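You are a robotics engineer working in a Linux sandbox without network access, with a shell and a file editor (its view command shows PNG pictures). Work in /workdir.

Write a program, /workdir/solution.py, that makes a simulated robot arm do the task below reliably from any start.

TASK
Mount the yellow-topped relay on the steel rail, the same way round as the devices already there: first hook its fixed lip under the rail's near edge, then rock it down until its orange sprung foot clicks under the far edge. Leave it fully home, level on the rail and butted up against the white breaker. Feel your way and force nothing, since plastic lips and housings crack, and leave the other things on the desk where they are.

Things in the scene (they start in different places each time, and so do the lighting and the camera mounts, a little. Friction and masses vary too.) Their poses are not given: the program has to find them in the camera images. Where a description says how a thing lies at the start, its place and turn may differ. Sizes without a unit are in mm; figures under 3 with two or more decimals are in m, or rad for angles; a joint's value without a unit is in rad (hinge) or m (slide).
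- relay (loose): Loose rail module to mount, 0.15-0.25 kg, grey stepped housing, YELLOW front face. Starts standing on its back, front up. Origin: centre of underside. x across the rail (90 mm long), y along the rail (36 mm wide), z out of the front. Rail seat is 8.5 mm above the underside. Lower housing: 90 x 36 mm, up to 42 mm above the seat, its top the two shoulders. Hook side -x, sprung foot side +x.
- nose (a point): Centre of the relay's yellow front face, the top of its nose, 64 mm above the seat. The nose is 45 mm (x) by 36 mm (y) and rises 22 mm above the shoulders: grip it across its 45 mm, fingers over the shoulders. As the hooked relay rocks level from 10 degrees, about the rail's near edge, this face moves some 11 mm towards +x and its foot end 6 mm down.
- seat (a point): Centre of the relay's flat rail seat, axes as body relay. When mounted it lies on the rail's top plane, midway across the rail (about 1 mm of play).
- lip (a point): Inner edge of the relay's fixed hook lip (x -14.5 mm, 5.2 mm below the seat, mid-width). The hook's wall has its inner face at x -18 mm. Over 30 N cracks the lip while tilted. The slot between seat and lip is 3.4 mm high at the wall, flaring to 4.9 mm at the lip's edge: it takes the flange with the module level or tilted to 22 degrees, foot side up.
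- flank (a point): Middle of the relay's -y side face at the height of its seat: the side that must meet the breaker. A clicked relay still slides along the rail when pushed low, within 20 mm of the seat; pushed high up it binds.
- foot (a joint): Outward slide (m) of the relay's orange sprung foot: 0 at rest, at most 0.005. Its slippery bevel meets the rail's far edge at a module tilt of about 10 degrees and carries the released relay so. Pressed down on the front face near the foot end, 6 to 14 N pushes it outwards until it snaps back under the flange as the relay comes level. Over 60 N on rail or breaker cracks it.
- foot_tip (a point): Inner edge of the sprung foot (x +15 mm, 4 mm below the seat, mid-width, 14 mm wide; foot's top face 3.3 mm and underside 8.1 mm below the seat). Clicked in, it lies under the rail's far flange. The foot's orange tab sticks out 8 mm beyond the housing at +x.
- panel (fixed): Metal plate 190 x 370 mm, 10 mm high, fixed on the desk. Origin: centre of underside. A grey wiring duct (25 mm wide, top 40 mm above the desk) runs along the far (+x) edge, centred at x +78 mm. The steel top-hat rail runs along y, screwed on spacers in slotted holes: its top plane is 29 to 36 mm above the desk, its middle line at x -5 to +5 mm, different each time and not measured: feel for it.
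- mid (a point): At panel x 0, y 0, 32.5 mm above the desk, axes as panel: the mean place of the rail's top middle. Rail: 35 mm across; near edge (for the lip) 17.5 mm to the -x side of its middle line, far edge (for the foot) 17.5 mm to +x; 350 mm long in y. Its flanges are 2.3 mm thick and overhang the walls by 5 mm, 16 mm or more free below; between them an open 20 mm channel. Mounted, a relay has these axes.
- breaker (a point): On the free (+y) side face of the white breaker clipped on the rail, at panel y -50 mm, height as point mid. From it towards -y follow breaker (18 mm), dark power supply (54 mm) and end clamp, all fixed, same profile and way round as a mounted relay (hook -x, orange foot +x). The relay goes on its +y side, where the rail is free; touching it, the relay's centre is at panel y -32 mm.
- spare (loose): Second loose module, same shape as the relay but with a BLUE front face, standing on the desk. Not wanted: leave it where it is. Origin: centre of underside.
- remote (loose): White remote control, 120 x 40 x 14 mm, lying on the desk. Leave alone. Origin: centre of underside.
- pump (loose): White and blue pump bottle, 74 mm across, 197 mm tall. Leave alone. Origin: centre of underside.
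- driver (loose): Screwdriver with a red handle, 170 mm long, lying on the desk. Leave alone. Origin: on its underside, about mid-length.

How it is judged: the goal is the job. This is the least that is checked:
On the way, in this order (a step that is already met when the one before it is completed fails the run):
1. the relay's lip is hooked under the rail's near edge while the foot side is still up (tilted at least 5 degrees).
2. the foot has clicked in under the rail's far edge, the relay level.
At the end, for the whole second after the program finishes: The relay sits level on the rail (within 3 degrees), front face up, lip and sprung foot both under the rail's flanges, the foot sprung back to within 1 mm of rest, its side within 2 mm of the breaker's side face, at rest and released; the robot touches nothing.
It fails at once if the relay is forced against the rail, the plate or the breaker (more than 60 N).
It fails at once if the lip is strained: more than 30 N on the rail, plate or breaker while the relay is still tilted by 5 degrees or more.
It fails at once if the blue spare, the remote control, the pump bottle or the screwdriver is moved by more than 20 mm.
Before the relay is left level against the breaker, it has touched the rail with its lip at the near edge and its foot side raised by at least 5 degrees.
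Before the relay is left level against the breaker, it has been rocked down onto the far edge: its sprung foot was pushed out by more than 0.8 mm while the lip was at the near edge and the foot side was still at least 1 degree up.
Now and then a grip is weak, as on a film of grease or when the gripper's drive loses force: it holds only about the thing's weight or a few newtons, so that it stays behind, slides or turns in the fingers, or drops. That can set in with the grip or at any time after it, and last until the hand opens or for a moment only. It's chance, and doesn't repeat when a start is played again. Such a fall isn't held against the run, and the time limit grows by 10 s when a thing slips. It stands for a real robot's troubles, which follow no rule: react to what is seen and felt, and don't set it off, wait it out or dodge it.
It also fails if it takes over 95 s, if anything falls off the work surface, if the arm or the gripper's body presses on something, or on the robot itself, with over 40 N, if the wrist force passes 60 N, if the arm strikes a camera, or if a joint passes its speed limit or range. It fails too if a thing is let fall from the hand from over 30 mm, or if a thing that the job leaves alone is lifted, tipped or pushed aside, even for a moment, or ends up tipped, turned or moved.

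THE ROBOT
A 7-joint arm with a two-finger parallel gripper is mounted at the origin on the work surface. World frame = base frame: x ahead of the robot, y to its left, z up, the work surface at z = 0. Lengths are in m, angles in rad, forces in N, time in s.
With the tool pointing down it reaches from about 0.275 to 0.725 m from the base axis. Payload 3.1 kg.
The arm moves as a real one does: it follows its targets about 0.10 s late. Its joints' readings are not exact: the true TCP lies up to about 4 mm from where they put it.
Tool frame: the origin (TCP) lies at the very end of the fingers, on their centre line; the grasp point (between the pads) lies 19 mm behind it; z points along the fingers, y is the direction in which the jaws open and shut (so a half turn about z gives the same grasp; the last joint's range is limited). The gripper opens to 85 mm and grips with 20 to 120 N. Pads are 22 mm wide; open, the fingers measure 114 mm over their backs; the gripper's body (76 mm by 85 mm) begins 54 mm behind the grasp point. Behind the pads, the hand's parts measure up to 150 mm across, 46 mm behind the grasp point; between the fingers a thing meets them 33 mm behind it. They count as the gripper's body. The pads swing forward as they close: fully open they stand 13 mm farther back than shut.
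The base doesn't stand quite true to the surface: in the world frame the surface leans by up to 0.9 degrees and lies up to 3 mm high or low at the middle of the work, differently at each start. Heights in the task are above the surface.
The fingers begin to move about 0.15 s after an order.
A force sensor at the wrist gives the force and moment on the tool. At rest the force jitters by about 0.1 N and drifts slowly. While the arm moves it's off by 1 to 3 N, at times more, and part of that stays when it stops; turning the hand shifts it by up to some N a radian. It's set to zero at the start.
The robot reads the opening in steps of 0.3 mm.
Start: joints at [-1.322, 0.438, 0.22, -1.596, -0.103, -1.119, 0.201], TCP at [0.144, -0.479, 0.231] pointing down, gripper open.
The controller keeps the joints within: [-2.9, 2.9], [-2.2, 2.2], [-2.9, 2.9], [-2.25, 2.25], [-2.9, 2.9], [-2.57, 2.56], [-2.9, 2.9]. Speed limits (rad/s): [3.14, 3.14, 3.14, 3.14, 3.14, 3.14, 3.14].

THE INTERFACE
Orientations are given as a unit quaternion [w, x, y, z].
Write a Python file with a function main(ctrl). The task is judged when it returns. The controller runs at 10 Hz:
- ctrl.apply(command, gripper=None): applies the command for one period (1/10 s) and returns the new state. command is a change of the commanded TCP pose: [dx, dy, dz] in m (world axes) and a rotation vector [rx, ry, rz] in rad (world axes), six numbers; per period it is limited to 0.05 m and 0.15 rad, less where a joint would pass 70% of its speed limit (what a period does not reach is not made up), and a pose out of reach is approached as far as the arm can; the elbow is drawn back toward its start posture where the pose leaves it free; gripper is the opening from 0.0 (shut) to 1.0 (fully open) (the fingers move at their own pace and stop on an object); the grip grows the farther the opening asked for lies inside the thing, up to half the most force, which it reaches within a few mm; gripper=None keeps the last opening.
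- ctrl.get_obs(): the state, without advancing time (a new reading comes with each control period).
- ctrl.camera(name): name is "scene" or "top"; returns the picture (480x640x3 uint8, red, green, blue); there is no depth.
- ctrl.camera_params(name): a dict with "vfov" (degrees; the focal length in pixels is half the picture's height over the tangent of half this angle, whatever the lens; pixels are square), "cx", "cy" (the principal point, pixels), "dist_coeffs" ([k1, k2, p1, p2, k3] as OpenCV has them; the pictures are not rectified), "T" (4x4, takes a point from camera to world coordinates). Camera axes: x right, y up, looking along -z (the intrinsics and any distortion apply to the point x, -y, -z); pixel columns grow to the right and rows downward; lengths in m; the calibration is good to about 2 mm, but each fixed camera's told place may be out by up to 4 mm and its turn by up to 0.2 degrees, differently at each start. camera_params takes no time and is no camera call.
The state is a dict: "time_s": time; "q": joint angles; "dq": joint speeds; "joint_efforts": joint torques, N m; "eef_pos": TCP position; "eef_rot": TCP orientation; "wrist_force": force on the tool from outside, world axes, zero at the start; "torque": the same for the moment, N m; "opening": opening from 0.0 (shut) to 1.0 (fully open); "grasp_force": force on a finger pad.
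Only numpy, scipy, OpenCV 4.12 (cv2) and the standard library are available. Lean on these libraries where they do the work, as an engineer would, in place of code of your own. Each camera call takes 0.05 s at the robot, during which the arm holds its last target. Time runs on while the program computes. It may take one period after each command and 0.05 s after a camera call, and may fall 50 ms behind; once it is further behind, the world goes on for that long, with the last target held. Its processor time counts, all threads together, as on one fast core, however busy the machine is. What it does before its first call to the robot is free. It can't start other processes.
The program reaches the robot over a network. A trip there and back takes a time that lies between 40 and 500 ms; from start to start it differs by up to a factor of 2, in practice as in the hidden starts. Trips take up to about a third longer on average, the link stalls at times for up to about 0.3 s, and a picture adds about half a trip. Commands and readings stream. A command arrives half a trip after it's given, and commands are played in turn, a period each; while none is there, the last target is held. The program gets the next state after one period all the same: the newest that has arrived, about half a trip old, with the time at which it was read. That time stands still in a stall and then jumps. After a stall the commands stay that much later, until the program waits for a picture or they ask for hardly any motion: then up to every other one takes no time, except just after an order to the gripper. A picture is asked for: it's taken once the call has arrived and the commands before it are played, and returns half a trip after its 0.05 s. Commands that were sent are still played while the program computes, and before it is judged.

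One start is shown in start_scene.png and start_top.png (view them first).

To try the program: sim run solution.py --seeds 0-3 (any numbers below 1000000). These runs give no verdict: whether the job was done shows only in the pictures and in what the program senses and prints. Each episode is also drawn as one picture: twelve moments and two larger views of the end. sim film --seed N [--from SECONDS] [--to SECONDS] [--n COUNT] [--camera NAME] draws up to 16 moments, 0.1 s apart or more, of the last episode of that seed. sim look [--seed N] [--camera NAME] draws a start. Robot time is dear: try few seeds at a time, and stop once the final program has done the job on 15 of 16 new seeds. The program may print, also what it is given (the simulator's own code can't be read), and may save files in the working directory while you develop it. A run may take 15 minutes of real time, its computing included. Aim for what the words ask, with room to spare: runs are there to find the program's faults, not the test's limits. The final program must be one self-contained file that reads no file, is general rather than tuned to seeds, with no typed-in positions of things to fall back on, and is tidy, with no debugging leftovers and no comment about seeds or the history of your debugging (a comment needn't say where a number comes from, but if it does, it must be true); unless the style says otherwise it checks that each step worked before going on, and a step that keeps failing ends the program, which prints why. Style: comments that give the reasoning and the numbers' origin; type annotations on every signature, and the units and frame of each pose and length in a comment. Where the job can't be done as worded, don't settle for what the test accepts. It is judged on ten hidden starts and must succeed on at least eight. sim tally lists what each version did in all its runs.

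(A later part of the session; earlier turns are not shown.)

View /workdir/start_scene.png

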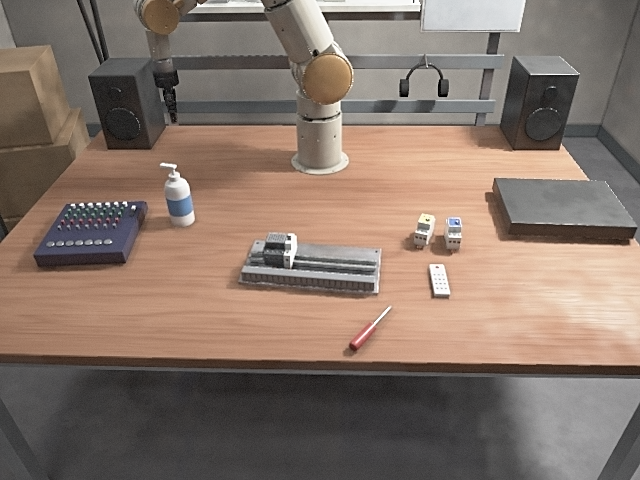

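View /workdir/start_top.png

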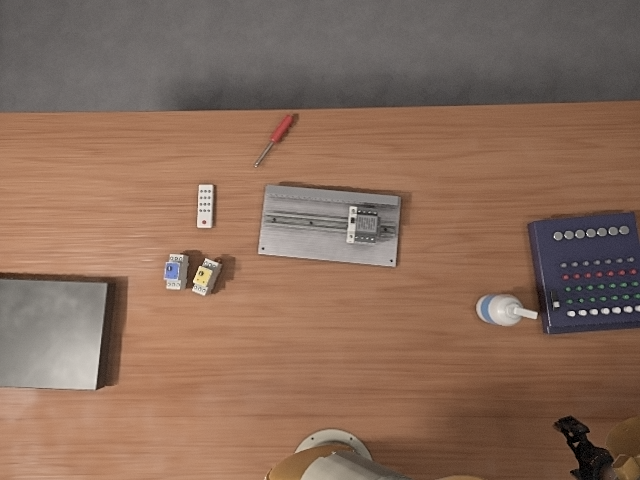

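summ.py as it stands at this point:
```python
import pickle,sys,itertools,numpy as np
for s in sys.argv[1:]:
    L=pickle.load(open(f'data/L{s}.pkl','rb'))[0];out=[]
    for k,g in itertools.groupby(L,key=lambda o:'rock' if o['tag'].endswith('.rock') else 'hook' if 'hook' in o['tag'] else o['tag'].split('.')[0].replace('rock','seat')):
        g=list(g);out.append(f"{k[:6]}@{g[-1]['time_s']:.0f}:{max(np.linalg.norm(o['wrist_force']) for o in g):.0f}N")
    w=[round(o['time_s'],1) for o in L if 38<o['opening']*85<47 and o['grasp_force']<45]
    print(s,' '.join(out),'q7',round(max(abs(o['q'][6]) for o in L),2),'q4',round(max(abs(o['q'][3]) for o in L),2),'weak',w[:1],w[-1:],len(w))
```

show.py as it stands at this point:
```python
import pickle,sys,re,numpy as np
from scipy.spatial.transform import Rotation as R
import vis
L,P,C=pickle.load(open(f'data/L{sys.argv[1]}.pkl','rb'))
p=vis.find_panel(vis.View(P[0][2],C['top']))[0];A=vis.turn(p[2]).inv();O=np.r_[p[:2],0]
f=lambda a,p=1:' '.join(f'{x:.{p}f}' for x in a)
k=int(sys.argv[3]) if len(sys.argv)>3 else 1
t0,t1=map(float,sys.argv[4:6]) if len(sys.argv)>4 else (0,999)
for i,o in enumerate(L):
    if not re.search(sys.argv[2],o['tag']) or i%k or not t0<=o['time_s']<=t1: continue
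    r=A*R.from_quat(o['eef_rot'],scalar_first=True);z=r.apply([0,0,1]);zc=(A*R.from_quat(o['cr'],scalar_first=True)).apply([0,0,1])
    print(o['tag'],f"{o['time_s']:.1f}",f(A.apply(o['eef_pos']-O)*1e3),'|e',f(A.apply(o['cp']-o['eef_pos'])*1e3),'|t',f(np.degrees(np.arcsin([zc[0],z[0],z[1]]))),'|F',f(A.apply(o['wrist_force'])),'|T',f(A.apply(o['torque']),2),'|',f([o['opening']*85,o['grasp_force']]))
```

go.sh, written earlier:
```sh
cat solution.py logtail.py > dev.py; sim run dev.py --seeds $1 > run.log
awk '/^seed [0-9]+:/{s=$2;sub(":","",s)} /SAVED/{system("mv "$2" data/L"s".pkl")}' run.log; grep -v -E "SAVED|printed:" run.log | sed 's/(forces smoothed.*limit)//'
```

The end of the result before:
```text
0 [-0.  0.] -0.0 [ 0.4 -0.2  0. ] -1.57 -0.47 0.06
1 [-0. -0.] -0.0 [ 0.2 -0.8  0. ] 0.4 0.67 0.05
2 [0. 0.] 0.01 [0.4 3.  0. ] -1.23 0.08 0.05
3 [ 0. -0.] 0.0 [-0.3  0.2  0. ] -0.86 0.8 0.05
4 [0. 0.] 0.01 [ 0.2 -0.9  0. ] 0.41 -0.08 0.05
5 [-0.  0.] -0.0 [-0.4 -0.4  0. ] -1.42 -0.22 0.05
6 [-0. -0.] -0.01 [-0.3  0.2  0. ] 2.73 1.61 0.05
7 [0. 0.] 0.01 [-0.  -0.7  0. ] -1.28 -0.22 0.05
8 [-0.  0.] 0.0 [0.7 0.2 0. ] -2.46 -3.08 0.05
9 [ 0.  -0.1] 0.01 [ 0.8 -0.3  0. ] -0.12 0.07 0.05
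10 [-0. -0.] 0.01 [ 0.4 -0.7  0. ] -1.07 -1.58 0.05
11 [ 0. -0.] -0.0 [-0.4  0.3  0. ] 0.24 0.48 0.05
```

```bash
cd /workdir; bash go.sh 1-4; python3 summ.py 1 2 3 4
```

```text
seed 1: ran (50.6 s, 0.07 s of it while the program computed)
  peaks : {'wrist_N': 17.82, 'joint_speed': 0.29}
    DBG tab [ 0.0057 -0.0061  0.0019] 0.0026639196273951227
    DBG edge [-0.0033 -0.025   0.    ] 33.2583
    DBG seated [-0.0001 -0.0005 -0.0008] 39.7583
    DBG nose [ 0.0021  0.0034 -0.    ] 1.7561580148404707
    DBG nose [ 0.0032 -0.0008 -0.    ] 0.9647905630573089
    The relay is clicked in and butted against the breaker.
seed 2: stopped at 7.31 s: the force at the wrist passed 60 N (7.31 s, 0.07 s of it while the program computed)
  peaks : {'wrist_N': 60.59, 'joint_speed': 0.27}
seed 3: ran (71.16 s, 0.07 s of it while the program computed)
  peaks : {'wrist_N': 55.92, 'joint_speed': 0.3}
    Attempt 1 failed at 14 s: the fingers did not get a firm hold across the nose.
    DBG tab [0.0005 0.0002 0.0198] 0.008
    Attempt 2 failed at 57 s: did not feel the rail's top.
    While putting the relay back: did not feel the desk.
    Stopped: did not feel the desk.
seed 4: ran (53.72 s, 0.07 s of it while the program computed)
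  peaks : {'wrist_N': 27.27, 'joint_speed': 0.32}
    DBG tab [0.0058 0.007  0.0035] -7.090503139056681e-05
    DBG edge [ 0.0015 -0.025   0.0016] 34.75
    DBG seated [-0.0003 -0.0001 -0.0005] 41.25
    DBG nose [0.0038 0.005  0.    ] 0.50305840167191
    DBG nose [0.0031 0.0006 0.    ] 1.0068445455147987
    The relay is clicked in and butted against the breaker.
seed 1 drawn, picture: /workdir/pics/film_18_1.png
seed 2 drawn, picture: /workdir/pics/film_18_2.png
seed 3 drawn, picture: /workdir/pics/film_18_3.png
seed 4 drawn, picture: /workdir/pics/film_18_4.png
4 run
1 run@1:0N pick@11:5N run@11:11N pick@12:15N close_@12:26N pick@13:3N bring_@19:3N hook@33:10N rock@39:7N seat@40:8N rock@40:10N releas@40:18N click_@41:1N stand_@42:2N click_@42:1N butt_u@48:15N stand_@49:1N butt_u@49:1N q7 2.09 q4 1.97 weak [12.1] [12.1] 1
Traceback (most recent call last):
  File "/workdir/summ.py", line 3, in <module>
    L=pickle.load(open(f'data/L{s}.pkl','rb'))[0];out=[]
                  ~~~~^^^^^^^^^^^^^^^^^^^^^^^
FileNotFoundError: [Errno 2] No such file or directory: 'data/L2.pkl'
```

```bash
cd /workdir; python3 summ.py 3 4; python3 show.py 3 . 2 5 14.5;  python3 show.py 3 . 3 21 32; python3 show.py 1 . 1 10 13; sim film --seed 2 --from 5.8 --to 7.3 --n 4; sim film --seed 3 --from 6 --to 14 --n 9
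```

View /workdir/pics/film_18_2.png

View /workdir/pics/film_18_3.png

```text
3 run@1:0N pick@9:52N run@9:54N pick@10:56N close_@14:17N run@14:1N recove@18:3N run@18:0N pick@29:4N run@29:7N pick@30:10N close_@31:28N pick@32:4N bring_@38:3N hook@57:3N put_ba@70:3N q7 1.77 q4 2.17 weak [10.9] [30.8] 3
4 run@1:0N pick@11:3N run@11:9N pick@12:18N close_@13:8N pick@14:3N bring_@21:3N hook@35:9N rock@40:8N seat@41:9N rock@41:12N releas@42:27N click_@42:1N stand_@43:1N click_@43:0N butt_u@51:9N stand_@52:2N butt_u@52:1N q7 2.35 q4 2.01 weak [] [] 0
pick.settle 5.1 68.9 257.3 94.6 |e 35.2 67.6 -7.1 |t -0.0 0.3 -0.8 |F -0.3 -0.1 -0.4 |T 0.02 0.05 0.00 | 66.0 0.0
pick.settle 5.3 69.8 258.1 94.7 |e 34.4 66.9 -7.2 |t -0.0 0.3 -0.7 |F -0.3 -0.2 -0.0 |T 0.04 0.01 0.01 | 66.0 0.0
pick.settle 5.5 69.8 258.3 94.5 |e 34.3 66.7 -7.0 |t -0.0 0.3 -0.7 |F -0.2 0.3 -0.2 |T 0.02 0.02 -0.00 | 66.0 0.0
pick.move 5.7 69.9 258.4 94.5 |e 1.2 2.1 -1.3 |t 0.3 0.3 -0.7 |F -0.2 -0.1 -0.0 |T 0.04 0.04 0.00 | 66.0 0.0
pick.move 5.9 70.8 259.3 94.1 |e 3.8 6.9 -4.3 |t 0.3 0.4 -0.7 |F -0.7 -0.1 -0.2 |T 0.02 0.02 0.00 | 66.0 0.0
pick.move 6.1 74.4 264.8 91.3 |e 5.0 10.1 -6.5 |t 0.2 0.5 -0.5 |F -0.3 -0.6 0.0 |T 0.01 0.04 -0.01 | 66.0 0.0
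pick.move 6.3 77.5 272.2 86.5 |e 7.5 13.0 -7.7 |t 0.2 0.3 -0.4 |F -0.6 0.0 -0.2 |T 0.02 0.03 -0.00 | 66.0 0.0
pick.move 6.5 83.1 279.7 81.1 |e 7.6 16.6 -8.4 |t 0.1 0.2 -0.5 |F -0.8 -0.7 -0.2 |T -0.02 0.03 0.01 | 66.0 0.0
pick.move 6.7 88.6 291.8 74.8 |e 7.4 15.1 -8.1 |t 0.1 0.1 -0.3 |F -0.4 0.1 -0.3 |T 0.04 0.02 -0.01 | 66.0 0.0
pick.move 6.9 94.0 302.9 68.7 |e 6.2 13.2 -7.0 |t 0.0 0.1 -0.2 |F 0.3 -0.4 -0.2 |T 0.02 0.02 -0.01 | 66.0 0.0
pick.move 7.1 100.1 312.3 64.8 |e 3.0 10.3 -6.5 |t 0.0 0.2 -0.1 |F -1.3 -1.0 8.2 |T -0.08 0.10 -0.01 | 66.0 3.8
pick.move 7.3 106.9 319.6 64.1 |e -2.7 5.4 -7.1 |t -0.0 0.6 -0.0 |F -5.1 -4.6 38.6 |T -0.25 -0.22 -0.04 | 66.0 19.4
pick.settle 7.5 110.4 323.2 63.8 |e -6.3 1.8 -6.8 |t -0.0 0.8 -0.0 |F -6.7 -7.2 48.3 |T -0.55 -0.20 -0.08 | 66.0 24.2
pick.settle 7.7 111.0 324.8 63.8 |e -6.8 0.2 -6.8 |t -0.0 0.8 0.0 |F -6.5 -7.0 48.5 |T -0.39 -0.29 -0.06 | 66.0 24.1
pick.settle 7.9 111.1 325.4 63.8 |e -7.0 -0.4 -6.8 |t -0.0 0.9 -0.0 |F -6.5 -6.9 47.7 |T -0.43 -0.24 -0.07 | 66.0 23.7
pick.settle 8.1 111.3 325.2 63.8 |e -7.2 -0.2 -6.8 |t -0.0 0.9 -0.0 |F -6.2 -6.8 47.3 |T -0.37 -0.27 -0.05 | 66.0 23.5
pick.touch 8.3 111.3 325.2 63.8 |e -7.2 -0.2 -7.5 |t -0.0 0.9 -0.0 |F -6.4 -6.7 47.1 |T -0.36 -0.26 -0.06 | 66.0 23.5
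pick.touch 8.5 111.5 325.1 63.7 |e -7.3 -0.1 -8.1 |t -0.0 0.9 -0.1 |F -6.2 -6.4 50.2 |T -0.32 -0.33 -0.06 | 66.0 24.9
run.pick 8.7 111.8 324.9 63.7 |e -0.2 0.1 5.0 |t -0.0 1.0 -0.1 |F -6.7 -6.3 53.5 |T -0.26 -0.45 -0.07 | 66.0 26.7
pick.settle 8.9 111.3 324.3 64.2 |e 0.3 0.7 4.5 |t -0.0 0.7 -0.3 |F -4.5 -5.3 32.4 |T -0.34 -0.09 -0.04 | 66.0 16.4
pick.settle 9.1 111.6 328.9 68.4 |e 0.0 -4.0 0.3 |t -0.0 0.2 -0.1 |F 0.5 -0.2 -0.1 |T 0.02 -0.00 0.00 | 66.0 0.0
pick.settle 9.3 110.6 327.5 67.6 |e 1.0 -2.5 1.1 |t -0.0 -0.1 0.0 |F -0.7 -0.6 -0.8 |T 0.00 0.04 0.01 | 66.0 0.0
pick.settle 9.5 110.8 326.0 67.6 |e 0.8 -1.0 1.1 |t -0.0 -0.1 0.0 |F -0.4 -0.2 -0.4 |T 0.01 0.03 0.00 | 66.0 0.0
pick.settle 9.7 111.0 325.0 67.8 |e 0.6 -0.0 0.9 |t -0.0 -0.1 -0.0 |F -0.1 -0.1 -0.0 |T 0.01 0.02 -0.01 | 66.0 0.0
pick.settle 9.9 111.6 324.6 68.2 |e -0.0 0.4 0.5 |t -0.0 -0.0 0.0 |F -0.1 -0.1 0.1 |T 0.03 0.02 0.01 | 66.0 0.0
pick.settle 10.1 111.9 324.2 68.4 |e -0.3 0.8 0.3 |t -0.0 -0.0 0.0 |F -0.4 -0.0 -0.3 |T 0.02 0.02 -0.01 | 66.0 0.0
pick.settle 10.3 112.2 323.9 68.5 |e -0.6 1.1 0.2 |t -0.0 -0.0 0.0 |F -0.4 -0.2 -0.3 |T 0.01 -0.01 -0.01 | 66.0 0.0
close_on_nose.fingers 10.5 112.4 323.5 68.7 |e -0.8 1.4 0.0 |t -0.0 0.0 0.0 |F -0.5 0.1 -0.3 |T 0.02 0.02 -0.01 | 66.0 0.0
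close_on_nose.fingers 10.7 112.2 324.2 68.8 |e -0.6 0.7 -0.1 |t -0.0 0.0 0.0 |F -0.0 -0.1 -0.6 |T 0.02 0.03 -0.00 | 66.0 0.0
close_on_nose.fingers 10.9 112.7 325.3 69.3 |e -1.1 -0.3 -0.6 |t -0.0 0.1 0.1 |F 2.0 0.5 7.6 |T 0.36 -0.60 -0.01 | 44.3 4.1
close_on_nose.fingers 11.1 114.3 325.7 70.7 |e -2.6 -0.7 -2.0 |t -0.0 0.3 0.1 |F 1.6 1.2 11.9 |T 0.43 -0.53 -0.02 | 30.1 6.0
close_on_nose.fingers 11.3 114.2 325.7 70.7 |e -2.6 -0.7 -2.0 |t -0.0 0.3 0.1 |F 1.6 1.1 12.2 |T 0.47 -0.66 -0.01 | 30.1 6.3
close_on_nose.fingers 11.5 111.9 324.9 69.1 |e -0.3 0.1 -0.4 |t -0.0 0.0 0.0 |F -0.6 0.0 -1.0 |T 0.02 0.07 0.01 | 52.0 0.0
close_on_nose.fingers 11.7 112.1 325.0 69.4 |e -0.5 -0.0 -0.7 |t -0.0 0.0 0.0 |F -0.5 0.2 -0.5 |T 0.02 0.03 -0.00 | 56.1 0.0
close_on_nose.fingers 11.9 112.0 325.2 69.5 |e -0.4 -0.3 -0.8 |t -0.0 0.0 0.0 |F 0.1 -0.0 -0.1 |T 0.03 0.02 -0.00 | 56.1 0.0
close_on_nose.fingers 12.1 112.9 325.3 70.4 |e -1.3 -0.3 -1.7 |t -0.0 0.2 0.0 |F 0.7 0.6 10.4 |T 0.34 -0.48 -0.01 | 34.1 5.4
close_on_nose.fingers 12.3 113.4 325.5 70.7 |e -1.8 -0.5 -2.0 |t -0.0 0.3 0.1 |F 2.4 1.5 12.9 |T 0.51 -0.73 -0.03 | 30.1 6.6
close_on_nose.fingers 12.5 113.4 325.4 70.7 |e -1.8 -0.4 -2.0 |t -0.0 0.3 0.0 |F 2.6 1.6 12.7 |T 0.55 -0.75 -0.04 | 30.1 6.5
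close_on_nose.fingers 12.7 111.3 324.7 69.1 |e 0.3 0.2 -0.4 |t -0.0 -0.0 -0.0 |F -1.1 0.0 -0.7 |T 0.01 0.07 -0.02 | 52.0 0.0
close_on_nose.fingers 12.9 111.5 324.9 69.2 |e 0.1 0.1 -0.5 |t -0.0 -0.0 -0.0 |F 0.2 0.2 -0.3 |T 0.01 0.02 -0.00 | 56.1 0.0
close_on_nose.fingers 13.1 111.4 324.7 68.8 |e 0.3 0.3 -0.1 |t -0.0 -0.0 -0.0 |F -0.6 0.2 -0.3 |T 0.02 0.00 0.00 | 56.1 0.0
close_on_nose.fingers 13.3 113.7 325.8 70.3 |e -2.1 -0.8 -1.6 |t -0.0 0.3 0.1 |F 3.7 1.7 15.1 |T 0.58 -1.02 -0.05 | 34.1 7.3
close_on_nose.fingers 13.5 114.2 326.0 70.6 |e -2.5 -1.0 -1.9 |t -0.0 0.3 0.1 |F 2.4 1.2 16.1 |T 0.49 -0.78 -0.04 | 30.1 8.2
close_on_nose.fingers 13.7 114.2 326.0 70.6 |e -2.6 -1.0 -1.9 |t -0.0 0.3 0.1 |F 2.3 2.0 15.9 |T 0.61 -0.78 -0.02 | 30.1 8.1
close_on_nose.fingers 13.9 111.7 325.3 68.6 |e -0.1 -0.3 0.1 |t -0.0 -0.0 0.0 |F -0.9 -0.1 -1.0 |T 0.01 0.07 0.01 | 52.0 0.0
run.recover 14.1 111.9 325.4 68.7 |e -0.3 -0.4 -0.0 |t -0.0 0.0 0.1 |F -0.5 0.3 -0.3 |T 0.01 0.02 -0.01 | 56.1 0.0
recover.move 14.3 112.1 325.4 68.9 |e -0.4 -0.5 17.3 |t -0.0 0.0 0.1 |F -0.2 -0.1 0.1 |T 0.03 0.02 0.01 | 56.1 0.0
pick.move 21.2 111.0 328.8 250.4 |e 4.1 7.1 -42.5 |t -0.0 -0.0 0.1 |F -0.2 0.6 0.5 |T 0.08 0.05 0.00 | 66.0 0.0
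pick.move 21.5 114.5 326.3 204.6 |e 0.6 9.6 -75.0 |t -0.0 0.3 0.0 |F 0.6 1.1 1.3 |T 0.01 -0.01 -0.01 | 66.0 0.0
pick.move 21.8 112.5 326.7 127.7 |e 2.6 9.2 -40.2 |t -0.0 -0.0 0.1 |F 0.3 0.2 -0.2 |T 0.01 0.03 0.00 | 66.0 0.0
pick.settle 22.1 111.6 326.9 88.9 |e 3.5 9.0 -1.4 |t -0.0 -0.1 0.0 |F -0.1 0.2 -1.0 |T 0.02 0.02 0.01 | 66.0 0.0
pick.settle 22.4 111.0 327.0 89.2 |e 4.2 8.9 -1.7 |t -0.0 -0.0 -0.1 |F -0.3 0.2 -0.2 |T 0.03 0.01 0.00 | 66.0 0.0
pick.settle 22.7 111.3 327.7 89.3 |e 3.9 8.2 -1.8 |t -0.0 0.0 -0.0 |F -0.2 -0.1 0.2 |T 0.02 0.02 -0.00 | 66.0 0.0
pick.move 23.0 111.3 327.9 89.2 |e 0.1 0.3 -1.4 |t -0.0 -0.0 0.0 |F -0.0 -0.2 -0.0 |T 0.02 0.02 0.01 | 66.0 0.0
pick.move 23.3 112.1 328.7 87.1 |e 1.1 3.2 -14.0 |t -0.0 0.1 0.0 |F 0.2 -0.1 0.2 |T 0.02 0.01 0.01 | 66.0 0.0
pick.move 23.6 112.4 333.2 71.1 |e 2.6 2.3 -12.7 |t -0.0 -0.2 0.2 |F 0.1 0.3 -0.3 |T 0.01 0.02 -0.00 | 66.0 0.0
pick.settle 23.9 114.5 336.0 57.6 |e 0.6 -0.1 -0.6 |t -0.0 -0.1 0.0 |F 0.0 0.3 -0.1 |T 0.02 0.02 0.00 | 66.0 0.0
pick.settle 24.2 115.9 335.5 57.4 |e -0.8 0.4 -0.4 |t -0.0 0.1 -0.1 |F -0.1 -0.4 -0.3 |T 0.02 0.02 0.01 | 66.0 0.0
pick.settle 24.5 115.5 335.7 57.1 |e -0.4 0.2 -0.1 |t -0.0 0.1 -0.0 |F -0.3 -0.2 0.2 |T 0.02 0.03 0.01 | 66.0 0.0
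pick.touch 24.8 115.3 336.0 57.1 |e -0.2 -0.0 -0.4 |t -0.0 0.0 0.0 |F -0.1 -0.1 -0.2 |T 0.02 0.02 -0.01 | 66.0 0.0
pick.touch 25.1 115.4 336.1 56.6 |e -0.2 -0.2 -1.0 |t -0.0 0.0 0.0 |F 0.1 0.2 -0.1 |T 0.02 0.01 0.01 | 66.0 0.0
pick.touch 25.4 115.3 336.0 55.5 |e -0.1 -0.1 -1.0 |t -0.0 0.0 0.0 |F 0.1 0.0 0.3 |T 0.01 0.00 -0.00 | 66.0 0.0
pick.touch 25.7 115.3 336.0 54.5 |e -0.1 -0.1 -1.0 |t -0.0 0.0 0.0 |F 0.1 -0.2 -0.0 |T 0.01 0.02 0.01 | 66.0 0.0
pick.touch 26.0 115.3 336.0 53.4 |e -0.1 -0.1 -1.0 |t -0.0 0.0 0.0 |F 0.2 -0.0 -0.2 |T 0.01 0.01 0.00 | 66.0 0.0
pick.touch 26.3 115.3 336.0 52.4 |e -0.1 -0.1 -1.0 |t -0.0 0.0 0.0 |F -0.2 0.3 -0.1 |T 0.01 0.01 -0.01 | 66.0 0.0
pick.touch 26.6 115.3 336.0 51.3 |e -0.1 -0.1 -1.0 |t -0.0 0.0 0.0 |F -0.1 0.0 -0.1 |T 0.01 0.01 0.00 | 66.0 0.0
pick.touch 26.9 115.3 336.0 50.3 |e -0.1 -0.1 -1.0 |t -0.0 0.0 0.0 |F -0.1 -0.1 -0.1 |T 0.02 0.01 -0.01 | 66.0 0.0
pick.touch 27.2 115.3 336.0 49.3 |e -0.1 -0.1 -1.0 |t -0.0 0.0 0.0 |F -0.1 -0.2 -0.1 |T 0.00 0.02 -0.00 | 66.0 0.0
pick.touch 27.5 115.3 336.0 48.2 |e -0.1 -0.1 -1.0 |t -0.0 0.0 0.0 |F -0.3 0.0 -0.1 |T 0.02 0.03 -0.01 | 66.0 0.0
pick.touch 27.8 115.3 336.0 47.2 |e -0.1 -0.1 -1.0 |t -0.0 0.0 0.0 |F -0.2 -0.3 -0.4 |T 0.02 0.01 0.01 | 66.0 0.0
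pick.touch 28.1 115.3 336.0 46.1 |e -0.1 -0.1 -1.0 |t -0.0 0.0 0.0 |F -0.3 -0.5 -0.0 |T 0.01 0.01 0.00 | 66.0 0.0
pick.touch 28.4 115.3 336.0 45.1 |e -0.1 -0.1 -1.0 |t -0.0 0.0 0.0 |F -0.3 0.0 0.0 |T 0.03 0.00 0.01 | 66.0 0.0
pick.touch 28.7 115.3 336.0 44.0 |e -0.1 -0.1 -1.0 |t -0.0 0.0 0.0 |F -0.2 -0.1 -0.0 |T 0.01 0.02 0.00 | 66.0 0.0
pick.touch 29.0 115.4 336.0 43.2 |e -0.2 -0.1 -1.2 |t -0.0 0.0 0.0 |F -0.9 -0.2 2.3 |T 0.06 0.09 0.01 | 66.0 1.2
pick.settle 29.3 116.0 336.4 42.9 |e -0.4 -0.2 5.2 |t -0.0 0.1 0.1 |F -1.9 0.4 9.5 |T 0.27 0.16 0.04 | 66.0 4.8
pick.settle 29.6 115.0 335.6 44.0 |e 0.7 0.6 4.0 |t -0.0 -0.1 -0.1 |F 0.0 0.3 -0.2 |T 0.02 0.04 -0.01 | 66.0 0.0
pick.settle 29.9 115.6 336.0 47.3 |e 0.1 0.2 0.7 |t -0.0 -0.0 -0.0 |F -0.1 0.0 -0.0 |T 0.02 0.02 0.00 | 66.0 0.0
pick.settle 30.2 115.8 336.5 48.0 |e -0.2 -0.2 0.0 |t -0.0 0.0 0.0 |F -0.0 0.0 0.0 |T 0.02 0.01 0.01 | 66.0 0.0
close_on_nose.fingers 30.5 115.7 336.5 48.0 |e -0.1 -0.2 -0.0 |t -0.0 0.0 0.0 |F -0.2 -0.4 -0.0 |T 0.01 0.00 -0.00 | 66.0 0.0
close_on_nose.fingers 30.8 115.8 336.5 48.3 |e -0.2 -0.3 -0.2 |t -0.0 0.0 0.0 |F -5.4 -0.6 27.1 |T 0.52 0.03 0.01 | 44.3 22.1
pick.move 31.1 116.2 336.6 48.7 |e -0.6 -0.4 1.6 |t -0.0 0.1 0.1 |F -0.7 -0.5 2.7 |T 0.01 0.05 0.01 | 43.6 63.2
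pick.move 31.4 113.9 335.9 49.7 |e 1.8 0.3 27.1 |t -0.0 -0.2 -0.1 |F -0.5 0.2 -4.0 |T 0.01 0.07 0.01 | 43.6 62.6
pick.move 31.7 114.7 338.6 79.9 |e 1.0 -2.4 37.2 |t -0.0 0.0 0.0 |F 0.1 0.5 -2.1 |T 0.02 0.02 0.00 | 43.6 62.6
pick.move 32.0 115.8 336.8 120.5 |e -0.2 -0.6 30.0 |t -0.0 0.1 0.0 |F -0.2 -0.3 -2.3 |T 0.00 -0.01 0.00 | 43.6 62.6
pick.touch 10.0 -67.0 343.4 47.4 |e -0.1 -0.1 -0.9 |t -0.0 0.0 0.0 |F 0.1 0.7 0.0 |T 0.02 -0.01 0.01 | 66.0 0.0
pick.touch 10.1 -67.0 343.4 47.1 |e -0.1 -0.1 -0.9 |t -0.0 0.0 0.0 |F -0.1 0.8 0.5 |T 0.02 -0.00 0.01 | 66.0 0.0
pick.touch 10.2 -67.0 343.4 46.7 |e -0.1 -0.1 -0.9 |t -0.0 0.0 0.0 |F 0.2 0.7 0.4 |T 0.02 0.00 0.02 | 66.0 0.0
pick.touch 10.3 -67.0 343.4 46.4 |e -0.1 -0.1 -0.9 |t -0.0 0.0 0.0 |F 0.2 0.7 0.1 |T 0.01 0.01 0.01 | 66.0 0.0
pick.touch 10.4 -67.0 343.4 46.0 |e -0.1 -0.1 -0.9 |t -0.0 0.0 0.0 |F 0.1 0.9 1.7 |T 0.10 0.05 0.03 | 66.0 0.8
pick.touch 10.5 -66.9 343.6 45.9 |e -0.2 -0.3 -1.0 |t -0.0 0.0 0.0 |F -0.3 1.4 4.9 |T 0.29 0.23 0.04 | 66.0 2.4
run.pick 10.6 -66.8 343.6 45.8 |e -0.1 0.0 5.1 |t -0.0 0.0 0.0 |F -2.0 1.4 10.7 |T 0.39 0.55 0.06 | 66.0 5.3
pick.settle 10.7 -66.7 343.6 45.8 |e -0.1 0.0 5.1 |t -0.0 0.0 0.0 |F -3.3 1.4 14.2 |T 0.48 0.77 0.07 | 66.0 7.0
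pick.settle 10.8 -66.6 343.7 45.8 |e -0.2 -0.1 5.1 |t -0.0 0.0 0.0 |F -2.0 -0.3 10.0 |T -0.09 0.53 0.05 | 66.0 5.1
pick.settle 10.9 -67.2 343.8 46.8 |e 0.3 -0.2 4.1 |t -0.0 -0.1 0.0 |F 0.2 0.7 0.2 |T 0.01 0.03 0.02 | 66.0 0.0
pick.settle 11.0 -67.2 343.6 48.0 |e 0.4 -0.0 2.9 |t -0.0 -0.1 0.0 |F -0.0 0.4 -0.2 |T -0.01 0.00 0.02 | 66.0 0.0
pick.settle 11.1 -67.2 343.9 48.9 |e 0.3 -0.3 2.0 |t -0.0 -0.1 0.0 |F 0.3 0.9 0.1 |T 0.01 -0.00 0.01 | 66.0 0.0
pick.settle 11.2 -67.0 343.8 49.8 |e 0.1 -0.2 1.1 |t -0.0 -0.0 0.0 |F 0.2 0.6 0.2 |T 0.02 -0.00 0.01 | 66.0 0.0
pick.settle 11.3 -66.9 343.8 50.3 |e -0.0 -0.2 0.6 |t -0.0 -0.0 0.0 |F 0.2 0.7 -0.1 |T 0.02 0.00 0.01 | 66.0 0.0
pick.settle 11.4 -66.8 343.8 50.6 |e -0.1 -0.2 0.3 |t -0.0 -0.0 0.0 |F 0.4 0.5 -0.4 |T 0.02 0.00 0.01 | 66.0 0.0
pick.settle 11.5 -66.8 343.7 50.7 |e -0.1 -0.1 0.2 |t -0.0 0.0 0.0 |F 0.4 0.4 -0.2 |T 0.02 0.02 0.02 | 66.0 0.0
pick.settle 11.6 -66.8 343.7 50.8 |e -0.1 -0.1 0.1 |t -0.0 0.0 0.0 |F 0.1 0.6 -0.1 |T 0.00 -0.00 0.01 | 66.0 0.0
close_on_nose.fingers 11.7 -66.7 343.7 50.9 |e -0.1 -0.1 -0.0 |t -0.0 0.0 0.0 |F 0.3 0.5 -0.2 |T 0.02 0.01 0.02 | 66.0 0.0
close_on_nose.fingers 11.8 -66.7 343.7 51.0 |e -0.2 -0.1 -0.1 |t -0.0 0.0 0.0 |F 0.2 0.5 -0.2 |T 0.02 0.01 0.02 | 66.0 0.0
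close_on_nose.fingers 11.9 -66.6 343.7 51.1 |e -0.2 -0.1 -0.2 |t -0.0 0.0 0.0 |F 0.3 0.6 -0.0 |T 0.03 0.01 0.00 | 66.0 0.0
close_on_nose.fingers 12.0 -66.6 343.7 51.2 |e -0.3 -0.2 -0.3 |t -0.0 0.0 0.0 |F 0.3 0.3 -0.1 |T 0.02 0.01 0.02 | 59.1 0.0
close_on_nose.fingers 12.1 -66.5 343.6 51.4 |e -0.4 0.0 -0.5 |t -0.0 0.1 0.0 |F -2.6 3.0 25.7 |T 1.05 0.34 0.01 | 44.3 17.5
close_on_nose.fingers 12.2 -65.7 344.2 51.7 |e -1.1 -0.6 -0.8 |t -0.0 0.1 0.1 |F 2.8 2.7 -0.2 |T 0.15 -0.26 0.02 | 43.6 63.0
close_on_nose.fingers 12.3 -66.0 344.0 51.7 |e -0.8 -0.4 -0.8 |t -0.0 0.1 0.1 |F 0.9 1.3 2.7 |T 0.10 -0.13 0.02 | 43.6 63.5
pick.move 12.4 -66.2 343.9 51.7 |e -0.7 -0.3 1.7 |t -0.0 0.1 0.1 |F 0.7 1.2 2.8 |T 0.12 -0.15 0.01 | 43.6 63.5
pick.move 12.5 -66.3 343.9 51.7 |e -0.6 -0.3 8.5 |t -0.0 0.1 0.0 |F 0.9 1.1 1.8 |T 0.10 -0.15 0.03 | 43.6 63.4
pick.move 12.6 -66.8 343.7 51.7 |e -0.1 -0.1 18.6 |t -0.0 0.0 0.0 |F 0.8 1.2 1.4 |T 0.15 -0.16 0.00 | 43.6 63.2
pick.move 12.7 -69.2 342.6 53.0 |e 2.4 1.0 29.6 |t -0.0 -0.4 -0.1 |F -1.0 0.2 -2.6 |T -0.00 0.10 0.01 | 43.6 62.9
pick.move 12.8 -68.9 342.1 60.5 |e 2.0 1.5 35.4 |t -0.0 -0.3 -0.2 |F 0.3 0.9 -2.5 |T 0.01 0.01 0.01 | 43.6 62.9
pick.move 12.9 -67.8 343.3 72.6 |e 1.0 0.3 36.7 |t -0.0 -0.1 -0.2 |F 1.0 0.2 -1.9 |T -0.01 -0.01 0.01 | 43.6 62.9
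picture: /workdir/pics/part_0_2.png
picture: /workdir/pics/part_1_3.png
```

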